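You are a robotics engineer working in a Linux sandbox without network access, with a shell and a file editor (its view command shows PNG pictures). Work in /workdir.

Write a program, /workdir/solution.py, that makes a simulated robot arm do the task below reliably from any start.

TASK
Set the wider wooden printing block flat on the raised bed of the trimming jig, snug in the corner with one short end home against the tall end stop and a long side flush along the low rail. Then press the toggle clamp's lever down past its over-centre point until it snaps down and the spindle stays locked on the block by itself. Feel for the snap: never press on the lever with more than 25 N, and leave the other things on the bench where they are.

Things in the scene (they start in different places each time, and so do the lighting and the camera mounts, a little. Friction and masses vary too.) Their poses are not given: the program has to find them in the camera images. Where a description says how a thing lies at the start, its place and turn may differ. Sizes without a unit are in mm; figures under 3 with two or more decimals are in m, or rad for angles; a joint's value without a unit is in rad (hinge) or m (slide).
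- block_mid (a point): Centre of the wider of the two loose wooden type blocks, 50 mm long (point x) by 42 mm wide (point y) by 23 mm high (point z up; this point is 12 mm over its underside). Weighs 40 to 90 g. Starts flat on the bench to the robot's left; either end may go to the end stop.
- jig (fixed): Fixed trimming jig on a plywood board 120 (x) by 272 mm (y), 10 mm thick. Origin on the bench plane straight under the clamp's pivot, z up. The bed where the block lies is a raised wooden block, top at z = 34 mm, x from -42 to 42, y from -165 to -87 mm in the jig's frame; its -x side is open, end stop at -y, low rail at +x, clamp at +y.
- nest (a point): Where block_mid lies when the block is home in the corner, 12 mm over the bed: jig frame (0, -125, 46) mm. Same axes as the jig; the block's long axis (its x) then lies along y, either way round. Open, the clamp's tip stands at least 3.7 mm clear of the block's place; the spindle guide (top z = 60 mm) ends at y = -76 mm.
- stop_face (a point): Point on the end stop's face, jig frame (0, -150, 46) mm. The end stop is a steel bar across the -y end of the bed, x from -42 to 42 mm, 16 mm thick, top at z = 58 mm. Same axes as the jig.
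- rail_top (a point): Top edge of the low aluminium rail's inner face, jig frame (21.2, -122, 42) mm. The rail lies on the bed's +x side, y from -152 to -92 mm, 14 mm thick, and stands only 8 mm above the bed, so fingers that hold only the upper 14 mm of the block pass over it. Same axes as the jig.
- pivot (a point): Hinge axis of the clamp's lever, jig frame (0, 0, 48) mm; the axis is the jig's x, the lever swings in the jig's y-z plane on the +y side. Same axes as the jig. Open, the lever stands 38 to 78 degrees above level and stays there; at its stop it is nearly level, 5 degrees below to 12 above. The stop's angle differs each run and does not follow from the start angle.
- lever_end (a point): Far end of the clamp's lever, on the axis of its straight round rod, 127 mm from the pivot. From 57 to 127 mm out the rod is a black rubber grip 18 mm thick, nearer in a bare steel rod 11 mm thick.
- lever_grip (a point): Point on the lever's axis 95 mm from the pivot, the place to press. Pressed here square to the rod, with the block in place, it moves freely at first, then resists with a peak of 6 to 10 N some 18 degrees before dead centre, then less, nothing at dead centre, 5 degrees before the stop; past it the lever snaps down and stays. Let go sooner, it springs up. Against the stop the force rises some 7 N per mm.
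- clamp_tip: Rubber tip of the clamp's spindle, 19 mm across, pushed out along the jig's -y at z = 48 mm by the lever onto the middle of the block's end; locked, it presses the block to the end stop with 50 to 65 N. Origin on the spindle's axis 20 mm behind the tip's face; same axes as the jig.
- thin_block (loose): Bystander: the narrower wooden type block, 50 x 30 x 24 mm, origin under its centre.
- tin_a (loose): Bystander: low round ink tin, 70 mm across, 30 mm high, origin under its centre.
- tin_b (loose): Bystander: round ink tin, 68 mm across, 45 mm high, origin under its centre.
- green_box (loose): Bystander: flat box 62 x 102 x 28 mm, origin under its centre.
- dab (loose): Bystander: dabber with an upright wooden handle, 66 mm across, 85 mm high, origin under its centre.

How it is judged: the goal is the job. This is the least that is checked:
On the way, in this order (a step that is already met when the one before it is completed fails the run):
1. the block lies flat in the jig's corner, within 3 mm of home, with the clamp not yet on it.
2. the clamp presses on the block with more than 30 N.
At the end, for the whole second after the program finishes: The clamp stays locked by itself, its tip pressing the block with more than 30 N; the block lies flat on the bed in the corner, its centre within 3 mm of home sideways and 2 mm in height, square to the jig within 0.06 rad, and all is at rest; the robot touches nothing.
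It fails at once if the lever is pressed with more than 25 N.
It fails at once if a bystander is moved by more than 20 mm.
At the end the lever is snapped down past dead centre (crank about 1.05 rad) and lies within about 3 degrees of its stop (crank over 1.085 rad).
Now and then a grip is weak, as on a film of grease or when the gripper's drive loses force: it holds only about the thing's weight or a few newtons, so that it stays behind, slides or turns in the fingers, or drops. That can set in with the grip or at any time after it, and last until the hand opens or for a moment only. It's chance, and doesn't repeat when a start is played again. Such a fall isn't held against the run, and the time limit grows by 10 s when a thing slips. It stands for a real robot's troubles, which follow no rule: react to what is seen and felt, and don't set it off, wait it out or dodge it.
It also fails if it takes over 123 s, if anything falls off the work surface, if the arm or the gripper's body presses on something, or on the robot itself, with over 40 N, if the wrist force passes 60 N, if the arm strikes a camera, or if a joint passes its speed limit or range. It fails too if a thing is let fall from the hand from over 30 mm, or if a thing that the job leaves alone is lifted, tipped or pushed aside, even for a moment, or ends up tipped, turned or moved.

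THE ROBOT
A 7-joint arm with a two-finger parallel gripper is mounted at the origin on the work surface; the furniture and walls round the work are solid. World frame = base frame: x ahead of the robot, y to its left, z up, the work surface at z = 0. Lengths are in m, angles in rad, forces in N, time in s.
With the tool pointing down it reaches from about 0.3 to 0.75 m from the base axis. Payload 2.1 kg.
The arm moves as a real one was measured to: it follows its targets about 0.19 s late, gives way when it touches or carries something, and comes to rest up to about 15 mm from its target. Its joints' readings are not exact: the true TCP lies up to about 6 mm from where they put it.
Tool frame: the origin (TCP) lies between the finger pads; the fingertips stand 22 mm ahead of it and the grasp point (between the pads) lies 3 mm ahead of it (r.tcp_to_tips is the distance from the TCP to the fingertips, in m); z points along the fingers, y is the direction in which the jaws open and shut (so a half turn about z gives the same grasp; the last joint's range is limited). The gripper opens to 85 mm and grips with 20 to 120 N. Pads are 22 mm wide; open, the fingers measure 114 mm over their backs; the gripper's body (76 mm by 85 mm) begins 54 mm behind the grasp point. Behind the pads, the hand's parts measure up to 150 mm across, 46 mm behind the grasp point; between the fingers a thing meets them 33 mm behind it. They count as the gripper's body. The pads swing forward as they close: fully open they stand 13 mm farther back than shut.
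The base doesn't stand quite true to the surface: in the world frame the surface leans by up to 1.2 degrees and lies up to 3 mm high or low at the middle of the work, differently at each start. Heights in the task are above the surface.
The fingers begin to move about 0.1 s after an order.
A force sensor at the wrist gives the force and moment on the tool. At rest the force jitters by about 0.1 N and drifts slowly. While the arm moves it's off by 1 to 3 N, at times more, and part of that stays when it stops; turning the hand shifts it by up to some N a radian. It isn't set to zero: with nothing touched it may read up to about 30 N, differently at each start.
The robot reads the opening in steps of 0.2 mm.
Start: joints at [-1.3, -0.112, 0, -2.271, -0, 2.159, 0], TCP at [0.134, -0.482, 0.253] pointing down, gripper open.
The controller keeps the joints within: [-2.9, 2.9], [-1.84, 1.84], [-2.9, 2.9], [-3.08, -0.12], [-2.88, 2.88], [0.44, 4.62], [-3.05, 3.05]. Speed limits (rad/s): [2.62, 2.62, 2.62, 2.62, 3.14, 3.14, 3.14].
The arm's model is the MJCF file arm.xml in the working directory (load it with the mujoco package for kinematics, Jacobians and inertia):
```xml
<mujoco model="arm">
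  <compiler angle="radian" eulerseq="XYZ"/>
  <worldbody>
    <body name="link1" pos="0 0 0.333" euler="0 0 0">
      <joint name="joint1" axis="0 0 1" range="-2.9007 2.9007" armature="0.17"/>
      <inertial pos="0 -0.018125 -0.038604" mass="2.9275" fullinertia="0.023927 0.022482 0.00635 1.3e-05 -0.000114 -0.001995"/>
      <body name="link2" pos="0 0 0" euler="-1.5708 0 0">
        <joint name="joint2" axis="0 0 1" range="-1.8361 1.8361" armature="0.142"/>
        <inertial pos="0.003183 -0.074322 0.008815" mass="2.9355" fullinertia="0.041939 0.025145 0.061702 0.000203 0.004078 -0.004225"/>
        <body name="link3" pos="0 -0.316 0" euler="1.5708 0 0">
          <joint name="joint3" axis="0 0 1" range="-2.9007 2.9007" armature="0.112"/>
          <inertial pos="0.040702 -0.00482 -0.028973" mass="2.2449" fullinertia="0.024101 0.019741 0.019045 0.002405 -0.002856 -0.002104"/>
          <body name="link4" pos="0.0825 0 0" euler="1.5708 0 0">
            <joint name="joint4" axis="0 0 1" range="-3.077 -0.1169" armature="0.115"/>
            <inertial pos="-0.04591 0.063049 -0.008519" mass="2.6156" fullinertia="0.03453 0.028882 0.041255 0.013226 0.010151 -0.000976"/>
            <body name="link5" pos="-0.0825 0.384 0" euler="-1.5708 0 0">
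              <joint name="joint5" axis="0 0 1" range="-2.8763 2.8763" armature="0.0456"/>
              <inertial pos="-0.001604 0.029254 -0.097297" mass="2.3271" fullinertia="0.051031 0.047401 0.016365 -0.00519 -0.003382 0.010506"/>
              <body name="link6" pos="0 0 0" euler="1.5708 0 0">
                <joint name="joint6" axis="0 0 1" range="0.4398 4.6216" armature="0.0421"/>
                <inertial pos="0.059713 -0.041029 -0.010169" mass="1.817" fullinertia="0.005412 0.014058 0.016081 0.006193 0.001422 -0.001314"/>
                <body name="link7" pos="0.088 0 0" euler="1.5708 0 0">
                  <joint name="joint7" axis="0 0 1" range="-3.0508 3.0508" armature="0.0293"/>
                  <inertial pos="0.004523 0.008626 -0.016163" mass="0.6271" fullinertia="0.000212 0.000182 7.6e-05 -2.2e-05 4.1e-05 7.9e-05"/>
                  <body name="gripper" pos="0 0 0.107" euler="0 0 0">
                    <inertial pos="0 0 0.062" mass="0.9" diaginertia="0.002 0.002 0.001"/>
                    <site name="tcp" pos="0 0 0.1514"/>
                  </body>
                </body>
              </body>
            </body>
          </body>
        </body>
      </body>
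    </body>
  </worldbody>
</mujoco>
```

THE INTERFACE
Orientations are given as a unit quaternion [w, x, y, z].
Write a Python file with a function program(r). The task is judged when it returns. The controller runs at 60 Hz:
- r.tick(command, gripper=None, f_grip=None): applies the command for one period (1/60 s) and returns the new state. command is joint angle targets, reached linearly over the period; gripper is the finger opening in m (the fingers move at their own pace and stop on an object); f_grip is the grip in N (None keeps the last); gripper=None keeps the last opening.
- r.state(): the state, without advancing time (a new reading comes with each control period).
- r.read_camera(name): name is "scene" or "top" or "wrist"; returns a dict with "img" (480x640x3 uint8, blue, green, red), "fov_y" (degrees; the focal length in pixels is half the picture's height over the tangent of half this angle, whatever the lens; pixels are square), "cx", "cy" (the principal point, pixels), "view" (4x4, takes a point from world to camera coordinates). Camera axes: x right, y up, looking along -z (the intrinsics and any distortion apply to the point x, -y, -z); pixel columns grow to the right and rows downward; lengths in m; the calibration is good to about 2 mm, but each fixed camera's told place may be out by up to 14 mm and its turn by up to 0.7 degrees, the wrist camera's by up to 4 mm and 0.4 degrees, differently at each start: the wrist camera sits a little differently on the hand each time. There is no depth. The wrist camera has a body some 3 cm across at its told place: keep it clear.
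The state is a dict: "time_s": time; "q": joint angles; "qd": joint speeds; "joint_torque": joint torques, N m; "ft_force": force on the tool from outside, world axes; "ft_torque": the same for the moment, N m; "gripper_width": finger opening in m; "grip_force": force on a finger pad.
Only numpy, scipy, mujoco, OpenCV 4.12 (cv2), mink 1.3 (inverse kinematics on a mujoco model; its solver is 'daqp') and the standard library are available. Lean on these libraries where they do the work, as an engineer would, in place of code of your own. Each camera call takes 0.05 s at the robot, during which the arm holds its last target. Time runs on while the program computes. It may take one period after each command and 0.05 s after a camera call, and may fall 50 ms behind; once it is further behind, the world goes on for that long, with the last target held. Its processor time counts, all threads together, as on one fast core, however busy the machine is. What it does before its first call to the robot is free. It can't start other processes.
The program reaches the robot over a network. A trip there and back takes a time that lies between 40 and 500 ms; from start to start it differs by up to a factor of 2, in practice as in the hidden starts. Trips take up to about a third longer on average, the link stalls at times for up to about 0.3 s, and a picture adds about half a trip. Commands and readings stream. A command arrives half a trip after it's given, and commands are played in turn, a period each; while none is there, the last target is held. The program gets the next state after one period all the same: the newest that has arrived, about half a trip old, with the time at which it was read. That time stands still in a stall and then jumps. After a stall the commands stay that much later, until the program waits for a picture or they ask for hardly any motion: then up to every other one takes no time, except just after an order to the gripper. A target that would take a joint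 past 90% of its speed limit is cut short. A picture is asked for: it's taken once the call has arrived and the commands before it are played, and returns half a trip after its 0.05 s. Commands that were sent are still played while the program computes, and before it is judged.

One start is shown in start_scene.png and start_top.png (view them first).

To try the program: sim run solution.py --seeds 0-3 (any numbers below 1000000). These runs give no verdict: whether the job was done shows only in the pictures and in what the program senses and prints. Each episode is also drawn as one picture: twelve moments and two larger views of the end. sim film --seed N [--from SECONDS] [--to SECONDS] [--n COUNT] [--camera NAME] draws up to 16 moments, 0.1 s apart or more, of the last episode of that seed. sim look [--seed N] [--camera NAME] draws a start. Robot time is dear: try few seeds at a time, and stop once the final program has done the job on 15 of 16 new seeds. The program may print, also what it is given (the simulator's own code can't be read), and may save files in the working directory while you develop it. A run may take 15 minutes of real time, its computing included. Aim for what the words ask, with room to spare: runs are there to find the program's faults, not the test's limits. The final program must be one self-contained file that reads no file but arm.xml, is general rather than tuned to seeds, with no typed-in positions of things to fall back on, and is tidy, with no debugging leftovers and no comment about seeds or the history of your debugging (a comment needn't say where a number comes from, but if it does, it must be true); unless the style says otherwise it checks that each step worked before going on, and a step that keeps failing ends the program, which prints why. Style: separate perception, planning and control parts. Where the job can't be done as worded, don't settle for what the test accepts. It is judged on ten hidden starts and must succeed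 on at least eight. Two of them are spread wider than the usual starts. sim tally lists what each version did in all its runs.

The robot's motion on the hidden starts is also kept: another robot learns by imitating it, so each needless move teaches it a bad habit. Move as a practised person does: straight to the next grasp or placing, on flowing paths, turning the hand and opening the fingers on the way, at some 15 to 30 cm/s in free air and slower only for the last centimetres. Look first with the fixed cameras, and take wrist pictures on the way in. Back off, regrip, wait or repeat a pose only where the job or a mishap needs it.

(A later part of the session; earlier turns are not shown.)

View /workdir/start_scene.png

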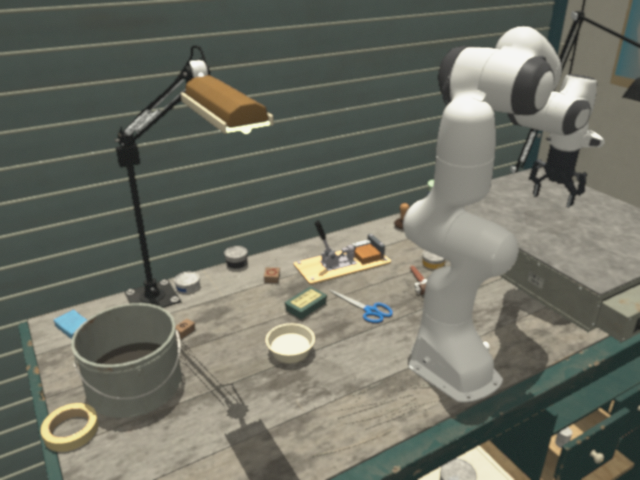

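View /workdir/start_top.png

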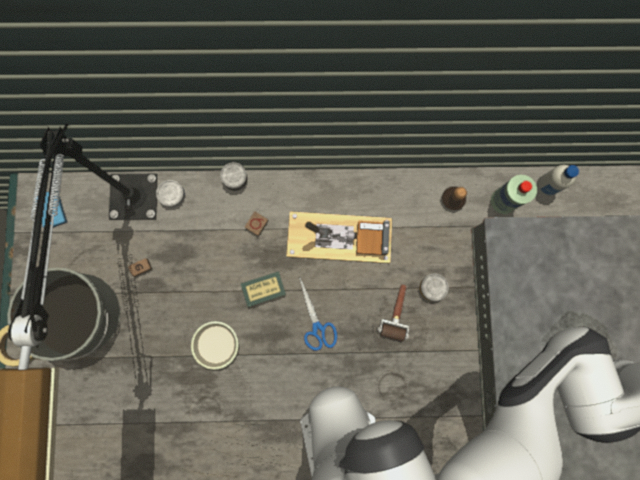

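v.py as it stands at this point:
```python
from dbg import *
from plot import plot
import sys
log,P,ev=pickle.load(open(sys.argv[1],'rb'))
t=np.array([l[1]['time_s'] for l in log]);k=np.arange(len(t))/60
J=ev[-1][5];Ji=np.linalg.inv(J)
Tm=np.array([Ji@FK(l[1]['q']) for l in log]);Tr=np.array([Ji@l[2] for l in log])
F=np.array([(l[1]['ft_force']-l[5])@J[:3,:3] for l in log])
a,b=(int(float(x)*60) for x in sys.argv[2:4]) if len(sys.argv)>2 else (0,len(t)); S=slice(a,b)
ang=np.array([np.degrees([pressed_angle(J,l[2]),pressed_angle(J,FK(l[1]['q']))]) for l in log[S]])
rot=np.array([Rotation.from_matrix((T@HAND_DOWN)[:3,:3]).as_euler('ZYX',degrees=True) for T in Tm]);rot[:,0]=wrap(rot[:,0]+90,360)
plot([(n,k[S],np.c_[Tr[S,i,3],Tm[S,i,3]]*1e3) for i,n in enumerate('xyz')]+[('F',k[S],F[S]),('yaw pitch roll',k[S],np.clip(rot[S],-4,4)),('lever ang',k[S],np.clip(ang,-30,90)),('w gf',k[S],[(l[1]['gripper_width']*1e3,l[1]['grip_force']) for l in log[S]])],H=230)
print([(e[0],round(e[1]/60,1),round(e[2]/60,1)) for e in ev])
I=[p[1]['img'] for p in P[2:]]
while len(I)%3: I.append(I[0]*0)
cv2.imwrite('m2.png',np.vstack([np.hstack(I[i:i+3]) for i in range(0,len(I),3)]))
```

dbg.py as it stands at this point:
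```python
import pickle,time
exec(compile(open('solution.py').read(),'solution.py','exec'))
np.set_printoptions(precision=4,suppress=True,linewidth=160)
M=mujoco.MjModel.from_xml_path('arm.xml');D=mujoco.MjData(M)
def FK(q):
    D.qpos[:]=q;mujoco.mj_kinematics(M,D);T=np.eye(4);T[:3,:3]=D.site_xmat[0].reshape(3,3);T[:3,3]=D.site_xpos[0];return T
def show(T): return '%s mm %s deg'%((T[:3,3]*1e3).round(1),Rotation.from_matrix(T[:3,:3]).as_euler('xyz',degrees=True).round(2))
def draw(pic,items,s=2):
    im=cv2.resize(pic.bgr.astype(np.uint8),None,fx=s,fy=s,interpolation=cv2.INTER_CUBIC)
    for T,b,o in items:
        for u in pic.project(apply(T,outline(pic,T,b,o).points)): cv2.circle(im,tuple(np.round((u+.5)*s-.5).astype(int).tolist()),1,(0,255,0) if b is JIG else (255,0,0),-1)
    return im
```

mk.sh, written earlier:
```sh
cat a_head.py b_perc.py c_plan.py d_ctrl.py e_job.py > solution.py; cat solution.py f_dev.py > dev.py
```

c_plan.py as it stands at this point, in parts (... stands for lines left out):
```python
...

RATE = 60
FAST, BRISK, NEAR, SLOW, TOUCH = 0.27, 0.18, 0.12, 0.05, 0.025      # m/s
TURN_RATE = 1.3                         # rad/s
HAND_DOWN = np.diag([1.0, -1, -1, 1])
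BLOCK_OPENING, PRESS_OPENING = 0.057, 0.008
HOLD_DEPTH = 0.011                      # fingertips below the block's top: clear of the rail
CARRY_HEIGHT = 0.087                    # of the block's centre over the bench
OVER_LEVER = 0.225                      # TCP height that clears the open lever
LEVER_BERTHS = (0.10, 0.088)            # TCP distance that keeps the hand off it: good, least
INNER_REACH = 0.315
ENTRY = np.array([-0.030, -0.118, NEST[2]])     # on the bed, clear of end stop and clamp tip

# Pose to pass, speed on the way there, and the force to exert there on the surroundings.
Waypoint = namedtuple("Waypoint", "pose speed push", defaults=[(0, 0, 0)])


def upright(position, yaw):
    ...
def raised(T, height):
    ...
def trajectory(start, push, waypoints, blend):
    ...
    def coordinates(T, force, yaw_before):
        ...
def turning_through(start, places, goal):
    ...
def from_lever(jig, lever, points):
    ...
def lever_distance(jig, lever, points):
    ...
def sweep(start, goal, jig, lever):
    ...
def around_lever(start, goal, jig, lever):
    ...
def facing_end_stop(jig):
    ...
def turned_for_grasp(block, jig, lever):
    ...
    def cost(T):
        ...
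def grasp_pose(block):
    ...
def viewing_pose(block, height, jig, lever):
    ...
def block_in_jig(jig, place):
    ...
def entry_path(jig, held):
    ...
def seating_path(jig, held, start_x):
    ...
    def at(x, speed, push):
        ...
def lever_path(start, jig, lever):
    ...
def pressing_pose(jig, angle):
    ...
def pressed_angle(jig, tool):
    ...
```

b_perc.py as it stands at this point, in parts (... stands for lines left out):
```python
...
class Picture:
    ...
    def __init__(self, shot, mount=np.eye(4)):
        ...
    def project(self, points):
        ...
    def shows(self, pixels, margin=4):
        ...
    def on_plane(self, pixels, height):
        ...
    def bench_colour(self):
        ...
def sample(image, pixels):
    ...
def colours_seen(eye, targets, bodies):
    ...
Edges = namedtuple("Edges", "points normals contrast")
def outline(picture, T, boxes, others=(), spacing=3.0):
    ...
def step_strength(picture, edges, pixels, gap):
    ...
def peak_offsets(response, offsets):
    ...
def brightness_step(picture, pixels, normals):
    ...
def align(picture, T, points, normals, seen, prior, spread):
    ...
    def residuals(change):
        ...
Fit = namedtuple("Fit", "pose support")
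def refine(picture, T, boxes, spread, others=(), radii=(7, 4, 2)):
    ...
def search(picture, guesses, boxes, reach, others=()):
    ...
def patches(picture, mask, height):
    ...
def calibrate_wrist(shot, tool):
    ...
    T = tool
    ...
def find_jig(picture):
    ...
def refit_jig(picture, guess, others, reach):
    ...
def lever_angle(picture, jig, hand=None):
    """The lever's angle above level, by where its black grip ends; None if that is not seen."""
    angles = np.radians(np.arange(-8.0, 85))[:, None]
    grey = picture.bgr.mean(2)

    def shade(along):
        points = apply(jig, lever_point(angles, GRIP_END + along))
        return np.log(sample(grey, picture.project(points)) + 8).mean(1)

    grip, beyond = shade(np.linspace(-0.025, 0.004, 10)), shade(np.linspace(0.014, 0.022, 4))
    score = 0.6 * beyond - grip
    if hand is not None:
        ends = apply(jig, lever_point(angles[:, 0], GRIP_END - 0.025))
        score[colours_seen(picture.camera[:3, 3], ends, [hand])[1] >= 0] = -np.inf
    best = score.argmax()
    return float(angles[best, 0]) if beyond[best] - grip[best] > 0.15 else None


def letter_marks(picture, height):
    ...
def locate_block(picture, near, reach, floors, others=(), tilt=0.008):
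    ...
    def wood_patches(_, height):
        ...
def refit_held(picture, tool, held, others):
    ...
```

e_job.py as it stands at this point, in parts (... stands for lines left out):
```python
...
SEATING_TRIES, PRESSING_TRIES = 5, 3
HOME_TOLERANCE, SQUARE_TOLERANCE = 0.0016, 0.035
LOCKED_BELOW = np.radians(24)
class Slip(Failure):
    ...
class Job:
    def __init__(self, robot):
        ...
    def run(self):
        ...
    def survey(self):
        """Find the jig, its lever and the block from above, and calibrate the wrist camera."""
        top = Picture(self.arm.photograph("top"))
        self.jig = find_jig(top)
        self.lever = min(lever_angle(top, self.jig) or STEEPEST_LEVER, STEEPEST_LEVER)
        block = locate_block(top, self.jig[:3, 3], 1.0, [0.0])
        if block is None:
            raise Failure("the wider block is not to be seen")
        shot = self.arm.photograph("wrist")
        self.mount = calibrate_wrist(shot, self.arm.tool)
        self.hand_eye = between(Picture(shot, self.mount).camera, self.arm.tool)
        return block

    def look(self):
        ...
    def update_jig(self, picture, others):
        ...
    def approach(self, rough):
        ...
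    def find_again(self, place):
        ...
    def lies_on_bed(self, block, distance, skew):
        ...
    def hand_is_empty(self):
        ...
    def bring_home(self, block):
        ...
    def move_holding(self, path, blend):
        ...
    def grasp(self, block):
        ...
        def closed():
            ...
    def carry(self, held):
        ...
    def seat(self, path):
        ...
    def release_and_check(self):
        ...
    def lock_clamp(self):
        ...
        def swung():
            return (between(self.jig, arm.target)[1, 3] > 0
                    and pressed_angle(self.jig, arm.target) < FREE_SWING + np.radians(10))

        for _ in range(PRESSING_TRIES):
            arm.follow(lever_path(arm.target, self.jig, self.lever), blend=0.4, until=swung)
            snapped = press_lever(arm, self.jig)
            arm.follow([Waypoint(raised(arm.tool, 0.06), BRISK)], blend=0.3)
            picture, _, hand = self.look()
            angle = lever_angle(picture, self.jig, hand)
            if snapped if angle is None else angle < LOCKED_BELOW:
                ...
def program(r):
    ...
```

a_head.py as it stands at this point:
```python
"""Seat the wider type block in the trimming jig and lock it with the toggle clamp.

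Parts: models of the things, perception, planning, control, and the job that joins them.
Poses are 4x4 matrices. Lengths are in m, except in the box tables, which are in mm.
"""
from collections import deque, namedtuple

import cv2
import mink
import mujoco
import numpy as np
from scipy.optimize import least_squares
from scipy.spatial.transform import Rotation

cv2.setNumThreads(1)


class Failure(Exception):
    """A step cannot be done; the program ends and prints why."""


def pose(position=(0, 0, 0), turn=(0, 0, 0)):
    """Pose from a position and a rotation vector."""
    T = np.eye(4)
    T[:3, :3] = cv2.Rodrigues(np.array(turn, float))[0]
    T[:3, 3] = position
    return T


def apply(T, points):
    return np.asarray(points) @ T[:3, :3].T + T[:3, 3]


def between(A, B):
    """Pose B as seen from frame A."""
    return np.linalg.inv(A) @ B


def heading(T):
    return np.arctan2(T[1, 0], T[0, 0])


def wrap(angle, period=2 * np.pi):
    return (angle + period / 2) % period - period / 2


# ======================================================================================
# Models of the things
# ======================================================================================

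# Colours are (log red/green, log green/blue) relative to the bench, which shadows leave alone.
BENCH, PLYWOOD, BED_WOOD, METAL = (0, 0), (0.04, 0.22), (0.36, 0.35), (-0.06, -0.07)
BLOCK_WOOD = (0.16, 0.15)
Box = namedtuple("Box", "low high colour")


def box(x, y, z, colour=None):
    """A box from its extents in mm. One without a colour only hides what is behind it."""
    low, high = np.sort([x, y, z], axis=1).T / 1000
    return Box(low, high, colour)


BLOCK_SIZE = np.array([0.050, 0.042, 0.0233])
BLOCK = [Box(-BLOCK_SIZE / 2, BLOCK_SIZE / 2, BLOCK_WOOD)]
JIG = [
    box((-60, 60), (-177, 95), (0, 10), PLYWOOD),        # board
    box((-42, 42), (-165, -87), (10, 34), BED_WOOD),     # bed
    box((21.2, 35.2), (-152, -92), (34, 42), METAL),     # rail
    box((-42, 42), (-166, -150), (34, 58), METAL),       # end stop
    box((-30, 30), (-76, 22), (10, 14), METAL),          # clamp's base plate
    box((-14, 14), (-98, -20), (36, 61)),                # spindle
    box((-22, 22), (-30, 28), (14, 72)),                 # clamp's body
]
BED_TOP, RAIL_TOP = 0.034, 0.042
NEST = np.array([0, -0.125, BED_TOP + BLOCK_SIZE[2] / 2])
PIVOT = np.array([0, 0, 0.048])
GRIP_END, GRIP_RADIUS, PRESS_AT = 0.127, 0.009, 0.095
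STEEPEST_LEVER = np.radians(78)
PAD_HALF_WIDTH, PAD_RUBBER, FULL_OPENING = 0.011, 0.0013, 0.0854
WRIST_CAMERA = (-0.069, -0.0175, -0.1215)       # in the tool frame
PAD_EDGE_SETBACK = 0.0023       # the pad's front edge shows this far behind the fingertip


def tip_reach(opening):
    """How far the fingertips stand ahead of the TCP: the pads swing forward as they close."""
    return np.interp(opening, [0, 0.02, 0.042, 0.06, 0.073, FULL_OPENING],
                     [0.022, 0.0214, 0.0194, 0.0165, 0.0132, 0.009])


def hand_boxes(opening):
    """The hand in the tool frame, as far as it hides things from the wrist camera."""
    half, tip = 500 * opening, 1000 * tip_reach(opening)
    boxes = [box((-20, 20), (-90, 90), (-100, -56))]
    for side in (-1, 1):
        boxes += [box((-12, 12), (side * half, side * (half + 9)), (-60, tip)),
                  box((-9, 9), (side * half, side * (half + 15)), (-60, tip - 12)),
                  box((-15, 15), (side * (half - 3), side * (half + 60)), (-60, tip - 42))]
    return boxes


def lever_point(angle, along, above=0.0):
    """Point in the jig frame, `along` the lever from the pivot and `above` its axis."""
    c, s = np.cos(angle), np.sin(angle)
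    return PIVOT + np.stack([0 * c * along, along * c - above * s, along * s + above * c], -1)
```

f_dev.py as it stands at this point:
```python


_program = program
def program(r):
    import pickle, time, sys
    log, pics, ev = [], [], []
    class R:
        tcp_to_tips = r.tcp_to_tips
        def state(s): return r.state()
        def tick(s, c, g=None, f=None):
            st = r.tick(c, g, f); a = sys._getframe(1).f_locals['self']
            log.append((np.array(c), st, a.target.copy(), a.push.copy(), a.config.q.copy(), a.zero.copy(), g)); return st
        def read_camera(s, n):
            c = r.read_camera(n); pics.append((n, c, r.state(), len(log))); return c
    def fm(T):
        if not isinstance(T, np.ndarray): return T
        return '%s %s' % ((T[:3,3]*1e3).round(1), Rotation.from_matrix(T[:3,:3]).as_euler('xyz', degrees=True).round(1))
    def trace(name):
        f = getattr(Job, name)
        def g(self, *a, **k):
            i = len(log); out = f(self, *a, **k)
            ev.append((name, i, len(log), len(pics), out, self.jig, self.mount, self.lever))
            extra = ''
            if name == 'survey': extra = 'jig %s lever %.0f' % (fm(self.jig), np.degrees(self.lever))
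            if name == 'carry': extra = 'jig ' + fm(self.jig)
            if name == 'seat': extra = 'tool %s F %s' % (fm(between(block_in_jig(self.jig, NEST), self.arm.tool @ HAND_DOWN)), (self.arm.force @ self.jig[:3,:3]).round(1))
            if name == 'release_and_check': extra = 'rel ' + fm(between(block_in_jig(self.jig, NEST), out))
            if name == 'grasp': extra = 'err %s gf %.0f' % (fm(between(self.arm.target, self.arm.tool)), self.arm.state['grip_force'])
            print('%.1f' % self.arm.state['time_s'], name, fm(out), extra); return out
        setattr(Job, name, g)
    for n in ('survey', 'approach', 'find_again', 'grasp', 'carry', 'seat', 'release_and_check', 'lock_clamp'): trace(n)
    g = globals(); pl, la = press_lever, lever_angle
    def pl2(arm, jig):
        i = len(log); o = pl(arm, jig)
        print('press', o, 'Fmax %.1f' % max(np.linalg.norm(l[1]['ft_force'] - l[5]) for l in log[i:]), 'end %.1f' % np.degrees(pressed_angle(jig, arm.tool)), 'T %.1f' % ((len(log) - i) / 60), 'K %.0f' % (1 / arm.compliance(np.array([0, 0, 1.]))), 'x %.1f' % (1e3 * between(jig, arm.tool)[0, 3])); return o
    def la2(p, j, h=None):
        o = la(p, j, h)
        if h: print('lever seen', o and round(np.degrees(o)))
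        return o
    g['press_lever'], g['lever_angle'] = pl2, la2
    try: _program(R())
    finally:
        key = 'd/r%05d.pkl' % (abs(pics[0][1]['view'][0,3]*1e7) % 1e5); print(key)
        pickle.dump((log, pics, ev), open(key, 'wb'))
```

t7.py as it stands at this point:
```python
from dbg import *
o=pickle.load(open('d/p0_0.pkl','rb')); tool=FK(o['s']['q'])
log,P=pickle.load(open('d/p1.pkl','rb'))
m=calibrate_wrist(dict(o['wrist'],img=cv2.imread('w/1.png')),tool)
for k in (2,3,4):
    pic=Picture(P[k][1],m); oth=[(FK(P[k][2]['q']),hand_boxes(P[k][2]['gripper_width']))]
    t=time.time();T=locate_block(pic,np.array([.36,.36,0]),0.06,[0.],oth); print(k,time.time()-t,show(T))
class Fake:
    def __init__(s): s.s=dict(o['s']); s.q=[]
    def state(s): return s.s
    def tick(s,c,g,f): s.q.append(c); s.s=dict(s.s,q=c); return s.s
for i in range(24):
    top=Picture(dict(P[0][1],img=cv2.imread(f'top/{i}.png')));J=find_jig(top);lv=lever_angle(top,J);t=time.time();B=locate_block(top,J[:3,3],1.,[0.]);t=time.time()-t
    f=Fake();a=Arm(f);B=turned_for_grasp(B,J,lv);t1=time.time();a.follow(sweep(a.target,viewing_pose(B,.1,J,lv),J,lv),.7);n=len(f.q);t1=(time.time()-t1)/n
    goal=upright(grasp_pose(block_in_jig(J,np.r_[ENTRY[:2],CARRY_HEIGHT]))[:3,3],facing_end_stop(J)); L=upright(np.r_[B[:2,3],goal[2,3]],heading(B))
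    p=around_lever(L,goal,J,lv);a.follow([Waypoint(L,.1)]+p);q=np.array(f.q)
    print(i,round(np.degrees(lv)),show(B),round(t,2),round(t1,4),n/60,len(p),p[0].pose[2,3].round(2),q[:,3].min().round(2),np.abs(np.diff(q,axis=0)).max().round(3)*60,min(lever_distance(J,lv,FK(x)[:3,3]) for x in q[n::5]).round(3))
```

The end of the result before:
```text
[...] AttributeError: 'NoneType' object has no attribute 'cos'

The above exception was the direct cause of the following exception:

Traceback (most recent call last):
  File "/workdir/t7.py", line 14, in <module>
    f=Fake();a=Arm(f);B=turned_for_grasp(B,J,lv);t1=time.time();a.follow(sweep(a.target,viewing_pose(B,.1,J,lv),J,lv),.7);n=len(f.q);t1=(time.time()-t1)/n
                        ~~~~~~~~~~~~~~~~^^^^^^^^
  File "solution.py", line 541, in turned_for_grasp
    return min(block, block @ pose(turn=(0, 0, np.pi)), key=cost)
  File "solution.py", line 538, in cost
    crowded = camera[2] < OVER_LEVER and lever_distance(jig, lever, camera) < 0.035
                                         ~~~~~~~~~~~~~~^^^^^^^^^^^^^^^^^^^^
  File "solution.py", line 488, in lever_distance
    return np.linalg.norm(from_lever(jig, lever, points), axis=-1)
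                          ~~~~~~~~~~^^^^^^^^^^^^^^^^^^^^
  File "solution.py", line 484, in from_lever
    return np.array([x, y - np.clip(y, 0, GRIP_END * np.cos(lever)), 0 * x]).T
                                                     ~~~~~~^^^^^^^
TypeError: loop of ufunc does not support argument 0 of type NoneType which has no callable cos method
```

```bash
cd /workdir; python v.py d/r09807.pkl 4 20
```

View /workdir/m.png

View /workdir/m2.png

```text
[('survey', 0.0, 0.0), ('approach', 0.0, 4.5), ('grasp', 4.5, 6.3), ('carry', 6.3, 9.6), ('seat', 9.6, 12.3), ('release_and_check', 12.3, 13.4), ('lock_clamp', 13.4, 18.4)]
```

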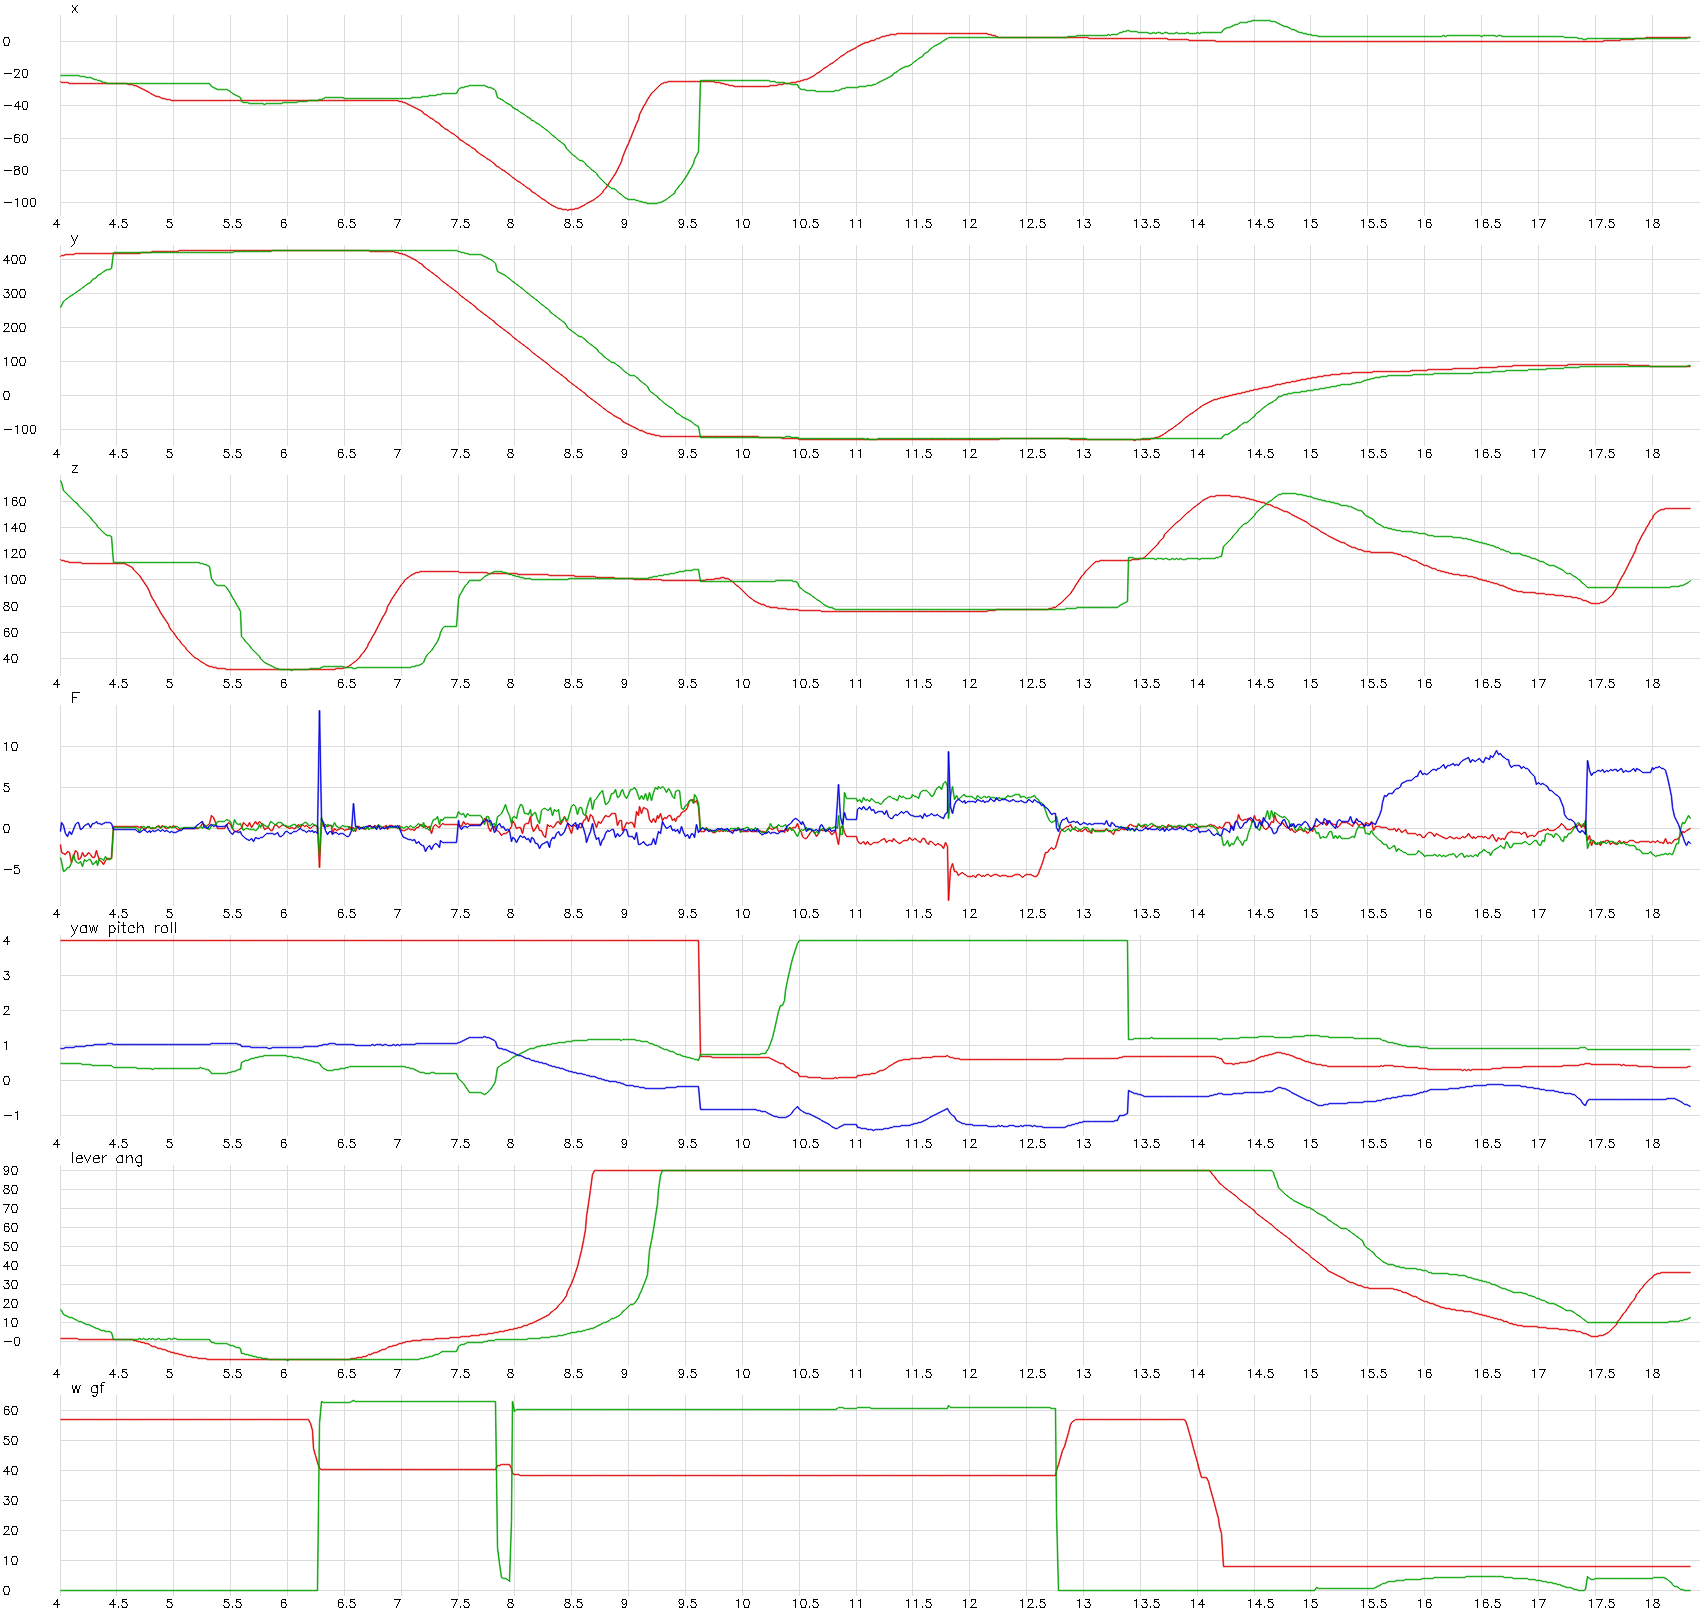

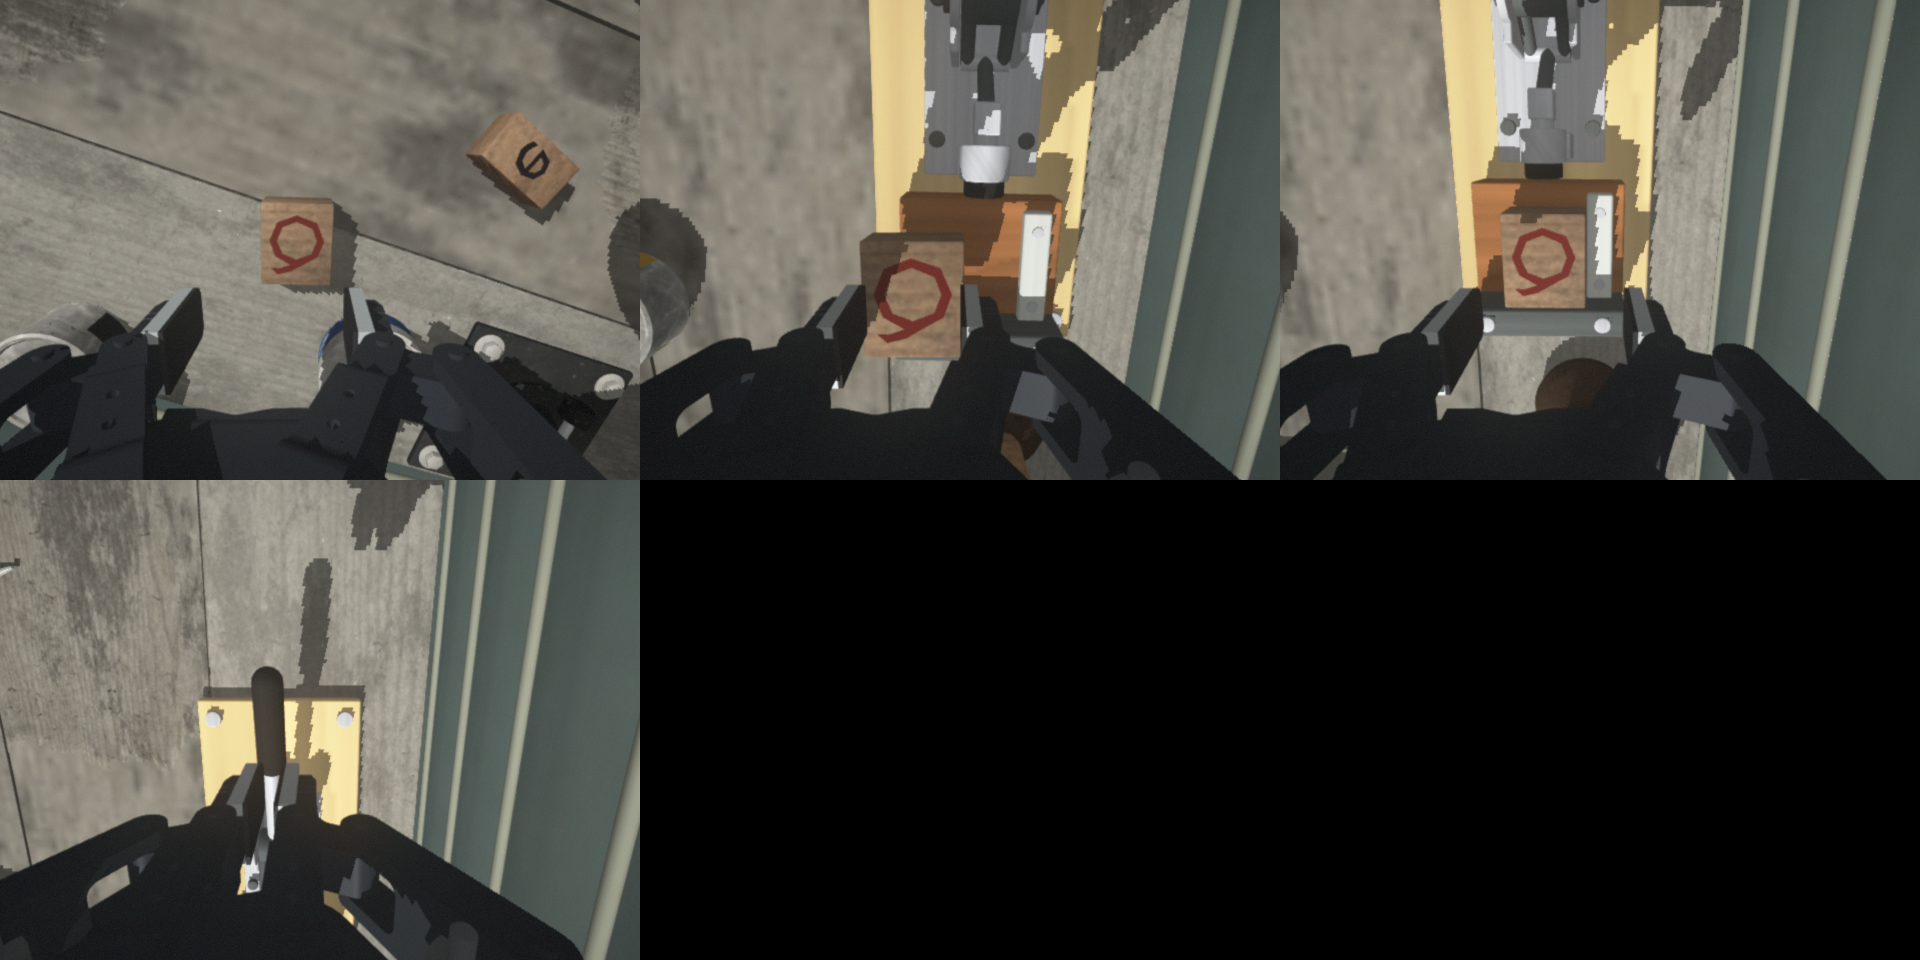

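```bash
cd /workdir; cat > t8.py <<'E'
from dbg import *
import sys,glob
for fn in sys.argv[1:]:
    log,P,ev=pickle.load(open(fn,'rb'))
    T=np.array([FK(l[1]['q']) for l in log]); o=fn+' '
    for e in ev:
        if e[0]=='grasp':
            g=log[e[2]-1][2]; L=np.array([between(g,x)[:3,3] for x in T[e[1]:e[2]]])*1e3; m=L[:,2]>-13
            o+='grasp lat %.1f long %.1f deep %.1f | '%(np.abs(L[m,1]).max(),np.abs(L[m,0]).max(),L[:,2].max())
        if e[0]=='carry':
            o+='berth %.0f | '%(1e3*lever_distance(e[5],e[7],T[e[1]:e[2],:3,3]).min())
        if e[0]=='seat':
            L=np.array([between(e[5],x)[:3,3] for x in T[e[1]:e[2]]])*1e3; i=np.argmax(L[:,2]<L[-1,2]+24); j=np.argmax(L[:,2]<L[-1,2]+12)
            o+='entry %s %s | '%((L[i]-L[-1])[:2].round(1),(L[j]-L[-1])[:2].round(1))
        if e[0]=='lock_clamp':
            J=e[5];X=T[e[1]:e[2]];a=np.array([pressed_angle(J,x) for x in X]);L=np.array([between(J,x)[:3,3] for x in X])*1e3;i=np.argmax((L[:,1]>-20)&(a<e[7]+.03))
            o+='lever x %.1f r %.0f'%(L[i,0],np.hypot(L[i,1]+11,L[i,2]-70))
    print(o)
rows=[];y=[]
for fn in sys.argv[1:]:
    log,P,ev=pickle.load(open(fn,'rb'))
    t=np.array([l[1]['time_s'] for l in log]); qc=np.array([l[0] for l in log]); q=np.array([l[1]['q'] for l in log]); qd=np.array([l[1]['qd'] for l in log]); tau=np.array([l[1]['joint_torque'] for l in log])
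    G=[];Js=[]
    for x,v in zip(q,qd):
        D.qpos[:]=x;D.qvel[:]=v;mujoco.mj_forward(M,D);G.append(D.qfrc_bias.copy()); J=np.zeros((6,7)); mujoco.mj_jacSite(M,D,J[:3],J[3:],0);Js.append(J)
    best=None
    ok=[i for i in range(45,len(t)-3) if abs((t[i]-t[i-40])-40/60)<0.02 and abs(t[i]-t[i-1]-1/60)<0.003 and np.abs(qd[i]).max()<.15]
    for d in range(6,40):
        A=np.vstack([np.c_[np.diag(qc[i-d]-q[i]),Js[i][:3].T@Js[i][:3]@(qc[i-d]-q[i]),Js[i][3:].T@Js[i][3:]@(qc[i-d]-q[i]),-np.diag(qd[i]),-Js[i][:3].T@Js[i][:3]@qd[i],-Js[i][3:].T@Js[i][3:]@qd[i],np.eye(7)] for i in ok]);y=np.concatenate([tau[i]-G[i] for i in ok])
        x=np.linalg.lstsq(A,y,rcond=None)[0];r=np.std(A@x-y)
        if best is None or r<best[0]: best=(r,d,x)
    print(round(best[0],3),best[1],best[2][:9].round(1),best[2][9:18].round(1))
E
python t8.py d/r*.pkl
```

```text
d/r09807.pkl grasp lat 1.5 long 2.3 deep 0.7 | berth 99 | entry [-26.6   3.7] [-32.7   2.4] | lever x 3.0 r 96
d/r15851.pkl grasp lat 1.8 long 1.7 deep 1.1 | berth 95 | entry [-28.1   2.5] [-28.7   2.4] | lever x -0.4 r 96
d/r63320.pkl grasp lat 2.7 long 2.6 deep 1.1 | berth 106 | entry [-31.8   7.1] [-31.5   7.6] | lever x -0.5 r 95
d/r81464.pkl grasp lat 3.1 long 2.9 deep 1.5 | berth 90 | entry [-34.2   7. ] [-34.4   7. ] | lever x 1.7 r 94
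d/r92175.pkl grasp lat 2.7 long 3.7 deep 0.7 | berth 93 | entry [-28.2   5.4] [-29.1   4.5] | lever x -0.9 r 96
0.321 30 [ 89.9  47.5 -21.1  10.   40.   28.6  13.4 341.8  -3.9] [ 6.3  7.2 25.1  1.4 -0.6 -1.5  0.9  9.5  4.4]
0.242 31 [ 65.1  39.2 -41.8   5.5  43.1  20.8  11.9 351.6  -3.9] [ 8.9  8.8  9.7 -5.1  3.2  1.5  1.6 25.6 -1.7]
0.243 23 [ 39.   29.1  38.5   9.   30.9  18.3   9.9 325.   10.9] [-0.2  6.6  1.8  6.5 -4.2 -0.3 -0.2  5.7  4.9]
0.22 23 [ 36.2  41.6  55.8  23.7  30.5  22.4  11.1 294.   10.9] [ 4.6  9.6 -3.5  4.5  0.8  0.9  0.7 19.2  1.9]
0.286 18 [ 65.4  33.   47.3  12.6  40.8  14.4  10.4 323.2  15.7] [ 8.1  9.2 28.4  6.9  1.4  0.   1.2 20.2  1.7]
```

```bash
cd /workdir; cat > ed.py <<'E'
def sub(fn,a,b):
    s=open(fn).read(); assert a in s,(fn,a); open(fn,'w').write(s.replace(a,b))
def cut(fn,a,b,new):
    s=open(fn).read(); i=s.index(a); j=s.index(b,i); open(fn,'w').write(s[:i]+new+s[j:])
E
python - <<'E'
from ed import *
sub('c_plan.py','[-0.030, -0.118,','[-0.033, -0.116,')
sub('c_plan.py','CARRY_HEIGHT = 0.087','CARRY_HEIGHT = 0.090')
sub('b_perc.py','''level, by where its black grip ends; None if that is not seen."""''','''level, by where its black grip ends, and how clear that end is."""''')
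sub('b_perc.py','return float(angles[best, 0]) if beyond[best] - grip[best] > 0.15 else None','return angles[best, 0], beyond[best] - grip[best] > 0.15')
sub('e_job.py','min(lever_angle(top, self.jig) or STEEPEST_LEVER, STEEPEST_LEVER)','np.clip(lever_angle(top, self.jig)[0], *LEVER_OPEN)')
sub('a_head.py','STEEPEST_LEVER = np.radians(78)','LEVER_OPEN = np.radians([38, 78])')
sub('e_job.py','''angle = lever_angle(picture, self.jig, hand)
            if snapped if angle is None else angle < LOCKED_BELOW:''','''angle, clearly_seen = lever_angle(picture, self.jig, hand)
            stays_down = angle < LOCKED_BELOW if clearly_seen else snapped
            if stays_down:''')
sub('f_dev.py','o and round(np.degrees(o))','round(np.degrees(o[0])), o[1]')
sub('f_dev.py',"    log, pics, ev =","    np.set_printoptions(suppress=True)\n    log, pics, ev =")
sub('t7.py','lv=lever_angle(top,J)','lv=lever_angle(top,J)[0]')
E
sh mk.sh; python t7.py | tail -13; sim run dev.py --seeds 30-37 | grep -v drawn
```

```text
11 76 [305.1 392.7  11.7] mm [  0.04  -0.02 -34.33] deg 0.16 0.0005 4.433333333333334 2 0.11 -2.99 0.84 0.096
12 69 [486.5 175.   10.3] mm [  0.01   0.01 -20.88] deg 0.17 0.0006 3.85 4 0.11 -2.95 0.8999999999999999 0.1
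13 67 [405.1 396.7  10. ] mm [  0.01   0.03 -32.49] deg 0.15 0.0004 4.5 3 0.11 -2.9 0.7799999999999999 0.101
14 67 [480.4 196.3  15.9] mm [ -0.05   0.   -17.98] deg 0.12 0.0004 3.966666666666667 5 0.11 -2.85 0.8999999999999999 0.102
15 54 [460.7 170.4  13.3] mm [ -0.01   0.   -27.01] deg 0.12 0.0004 3.8833333333333333 5 0.11 -2.94 0.84 0.101
16 66 [403.  397.    4.3] mm [ 0.02 -0.05 12.43] deg 0.14 0.0004 4.55 3 0.11 -2.79 0.7799999999999999 0.098
17 71 [454.6 224.   12.4] mm [ -0.01  -0.01 -24.57] deg 0.14 0.0004 3.966666666666667 4 0.11 -2.83 0.72 0.102
18 64 [550.8 310.1   9.6] mm [ 0.01  0.   -2.58] deg 0.15 0.0004 4.416666666666667 4 0.11 -2.67 0.8999999999999999 0.102
19 63 [456.  317.4   9.2] mm [ 0.02 -0.   13.76] deg 0.2 0.0004 4.25 3 0.11 -2.86 0.72 0.101
20 68 [483.1 352.2  10.7] mm [ 0.01  0.   16.71] deg 0.12 0.0004 4.416666666666667 3 0.11 -2.71 0.7799999999999999 0.099
21 71 [451.2 333.1  13.2] mm [  0.02  -0.05 -44.79] deg 0.14 0.0004 4.383333333333334 3 0.11 -2.93 0.8999999999999999 0.1
22 62 [401.6 249.   12.4] mm [-0.    0.01 -6.15] deg 0.13 0.0004 3.95 3 0.11 -2.91 0.7799999999999999 0.096
23 62 [408.8 281.7  12.8] mm [  0.04   0.02 -26.95] deg 0.14 0.0004 4.066666666666666 3 0.11 -2.93 0.7799999999999999 0.101
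seed 30: ran (21.57 s, 0.67 s of it while the program computed)
  peaks (forces smoothed over 0.04 s; joint_speed as a share of its limit): {'wrist_N': 11.8, 'joint_speed': 0.28}
  printed:
    0.8 survey [421.3 239.8  11.2] [ -0.   -0.  132.4] jig [ 458.8 -119.2   -0.3] [ 0. -0.  3.] lever 65
    5.2 approach [436.  244.4   9.3] [ -0.2  -0.1 133.2] 
    7.1 grasp [-2.3  0.  20.8] [180.   -0.1   0. ] err [ 2.2 -1.3 -0.7] [-0.1  0.1  0.1] gf 62
    10.4 carry [-2.1  0.3 18.3] [-180.     0.5    0.2] jig [ 472.4 -114.     3.2] [-0.3 -0.2  2.3]
    13.2 seat None tool [ 2.3  0.7 19.7] [-0.7  0.6  0.1] F [-5.8  5.   3.5]
    14.7 release_and_check [ 476.4 -238.1   51. ] [  0.4  -0.2 -88.1] rel [-0.1 -0.1  0.3] [ 0.2  0.  -0.1]
    press True Fmax 9.8 end 5.6 T 2.4 K 595 x 1.0
    lever seen 19 True
    20.1 lock_clamp None 
    The block is seated and the clamp is locked.
    d/r31641.pkl
seed 31: ran (23.94 s, 0.76 s of it while the program computed)
  peaks (forces smoothed over 0.04 s; joint_speed as a share of its limit): {'wrist_N': 9.43, 'joint_speed': 0.24}
  printed:
    1.1 survey [529.5 324.4  11.4] [ -0.   -0.  168.7] jig [565.8 -44.4  -0.3] [ 0.  -0.  -1.4] lever 59
    6.2 approach [515.4 319.3  18. ] [ -0.8   0.7 169.1] 
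    8.1 grasp [-2.7  0.  21.7] [180.   -0.1   0. ] err [ 2.6 -0.5 -1.6] [-0.   0.1  0.1] gf 63
    11.8 carry [-1.8  0.2 19. ] [180.   -0.2   0.4] jig [550.8 -50.9   4.9] [ 0.  -0.9 -1.4]
    14.7 seat None tool [ 5.9  0.5 19.2] [-0.5 -0.3  0.2] F [-5.7  3.1  2.9]
    16.4 release_and_check [ 546.8 -175.5   50. ] [  1.1   0.3 -91.7] rel [-0.2  0.1  0.3] [ 0.2 -0.  -0.2]
    press True Fmax 13.2 end 1.0 T 2.9 K 511 x -0.5
    lever seen 17 True
    22.3 lock_clamp None 
    The block is seated and the clamp is locked.
    d/r66222.pkl
seed 32: ran (23.22 s, 0.75 s of it while the program computed)
  peaks (forces smoothed over 0.04 s; joint_speed as a share of its limit): {'wrist_N': 10.22, 'joint_speed': 0.32}
  printed:
    1.0 survey [597.6 400.1  12.4] [ 0.   0.  28.7] jig [574.  -74.8  -0.7] [0.  0.  0.4] lever 60
    6.3 approach [597.  373.7  18.6] [-0.2  0.2 29.1] 
    8.3 grasp [-4.3  0.  22.2] [180.   -0.2   0. ] err [ 4.2  1.4 -2.2] [ 0.2  0.2 -0. ] gf 63
    12.2 carry [-2.3  0.1 20.4] [179.8   0.5   0.8] jig [ 574.6 -101.9    4. ] [-0.3 -0.3  0.3]
    15.0 seat None tool [ 1.8  0.2 22.9] [-0.5  0.4  1. ] F [-5.7  5.2  3.4]
    16.5 release_and_check [ 573.8 -225.6   52.3] [  0.4  -0.  -89.8] rel [-0.2 -0.1  0.2] [ 0.2 -0.   0.1]
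    press True Fmax 17.4 end -0.5 T 2.2 K 497 x 0.5
    lever seen 8 True
    21.8 lock_clamp None 
    The block is seated and the clamp is locked.
    d/r83688.pkl
seed 33: ran (29.98 s, 0.82 s of it while the program computed)
  peaks (forces smoothed over 0.04 s; joint_speed as a share of its limit): {'wrist_N': 23.81, 'joint_speed': 0.25}
  printed:
    1.0 survey [524.4 341.1  13.2] [-0.   0.  17.7] jig [559.3 -16.2  -0.2] [ 0.   0.  -7.4] lever 59
    6.1 approach [527.4 341.3  11.7] [-0.1  0.1 18.3] 
    7.9 grasp [-1.9  0.  21.9] [180.   -0.1   0. ] err [ 1.8 -1.6 -1.8] [ 0.1  0.1 -0.5] gf 63
    11.3 carry [ 0.2  0.1 19.3] [179.9  -0.3   0.5] jig [563.  -17.3   0.6] [-0.2  0.9 -7.6]
    14.2 seat None tool [-0.9  0.6 21.7] [-0.4  0.1  0.1] F [-5.4  4.7  4.6]
    15.8 release_and_check [ 546.9 -139.8   47.7] [ -0.9  -0.2 -98.1] rel [-0.7  0.1  0.2] [ 0.2  0.  -0.2]
    press True Fmax 14.4 end -1.2 T 2.6 K 495 x -1.1
    lever seen 34 True
    Trying again: the lever did not stay down.
    press False Fmax 17.5 end -1.2 T 3.2 K 506 x 1.0
    Stopped: the hand ran into something.
    d/r34869.pkl
seed 34: ran (30.62 s, 0.38 s of it while the program computed)
  peaks (forces smoothed over 0.04 s; joint_speed as a share of its limit): {'wrist_N': 20.46, 'joint_speed': 0.3}
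  printed:
    1.0 survey [378.4 313.8  11. ] [-0.  -0.  48.8] jig [473.4 103.8  -0.8] [-0.  -0.   4.3] lever 69
    6.1 approach [385.8 329.7  12.7] [ 0.2 -0.  48.8] 
    8.1 grasp [-2.1  0.  21.1] [180.   -0.1   0. ] err [ 2.1  2.8 -1.1] [-0.2  0.1 -0. ] gf 62
    11.5 carry [-0.9  0.2 19.9] [-179.9    0.5    0.9] jig [481.2 114.4  -0.3] [0.1 0.1 4.1]
    14.6 seat None tool [ 0.9  0.7 20.3] [-0.8  0.2  0.9] F [-6.2  4.9  3.4]
    16.3 release_and_check [489.8  -9.9  45.2] [  0.    0.1 -86. ] rel [-0.2 -0.   0. ] [0.1 0.  0. ]
    press True Fmax 9.5 end 11.4 T 2.5 K 536 x -1.0
    lever seen 45 True
    Trying again: the lever did not stay down.
    press False Fmax 16.4 end 10.8 T 3.1 K 546 x 0.7
    Stopped: the hand ran into something.
    d/r93441.pkl
seed 35: ran (8.69 s, 0.61 s of it while the program computed)
  peaks (forces smoothed over 0.04 s; joint_speed as a share of its limit): {'wrist_N': 16.92, 'joint_speed': 0.26}
  printed:
    0.9 survey [ 604.8 -377.8   18.6] [ 0.  -0.  93.4] jig [ 483.7 -123.5   -0.3] [ 0.  -0.  12.8] lever 71
    Stopped: the block is not to be found lying flat.
    d/r50063.pkl
seed 36: ran (22.53 s, 0.43 s of it while the program computed)
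  peaks (forces smoothed over 0.04 s; joint_speed as a share of its limit): {'wrist_N': 10.0, 'joint_speed': 0.29}
  printed:
    1.0 survey [496.2 260.8  16.5] [ -0.   -0.  164.8] jig [508.9 -69.1  -0.6] [ 0.   0.  10.8] lever 71
    5.8 approach [508.9 266.4  15.3] [  0.1   0.1 162.2] 
    7.7 grasp [-0.4  0.  21.3] [180.    0.1   0. ] err [ 0.5 -2.1 -1.3] [ 0.2 -0.1 -0.5] gf 63
    11.2 carry [ 1.   0.3 20.3] [179.9  -0.4   0. ] jig [516.6 -65.8   4. ] [-0.   0.9 10.6]
    14.1 seat None tool [-0.7  0.8 21.7] [-0.3  0.1 -0.2] F [-5.7  4.4  3.2]
    15.7 release_and_check [ 539.8 -187.8   50.2] [ -1.1   0.  -79.8] rel [-0.3  0.   0.3] [-0.   0.  -0.3]
    press True Fmax 10.3 end 11.2 T 2.2 K 548 x 1.2
    lever seen 12 True
    21.1 lock_clamp None 
    The block is seated and the clamp is locked.
    d/r48093.pkl
seed 37: ran (21.77 s, 0.42 s of it while the program computed)
  peaks (forces smoothed over 0.04 s; joint_speed as a share of its limit): {'wrist_N': 10.49, 'joint_speed': 0.3}
  printed:
    0.8 survey [414.3 317.1  14.1] [  0.  -0. 166.] jig [ 535.2 -120.9   -0.4] [ 0. -0.  6.] lever 66
    5.4 approach [411.1 316.8  10.1] [  0.    0.  -12.7] 
    7.3 grasp [-2.5  0.  21.2] [180.  -0.   0.] err [ 2.5 -0.6 -1.1] [0.  0.  0.2] gf 63
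    11.1 carry [-1.   0.4 21.7] [179.9   0.1   0.3] jig [ 526.1 -126.2    5.5] [-0.6  0.5  5.5]
    13.8 seat None tool [ 0.8  0.6 23.5] [-0.3  0.6  0.1] F [-5.4  4.7  3.6]
    15.3 release_and_check [ 537.8 -248.9   53.1] [ -0.4  -0.9 -84.7] rel [-0.5 -0.1  0.4] [ 0.2 -0.   0.1]
    press True Fmax 15.3 end 9.4 T 2.0 K 533 x 1.1
    lever seen 14 True
    20.4 lock_clamp None 
    The block is seated and the clamp is locked.
    d/r19968.pkl
8 run
```

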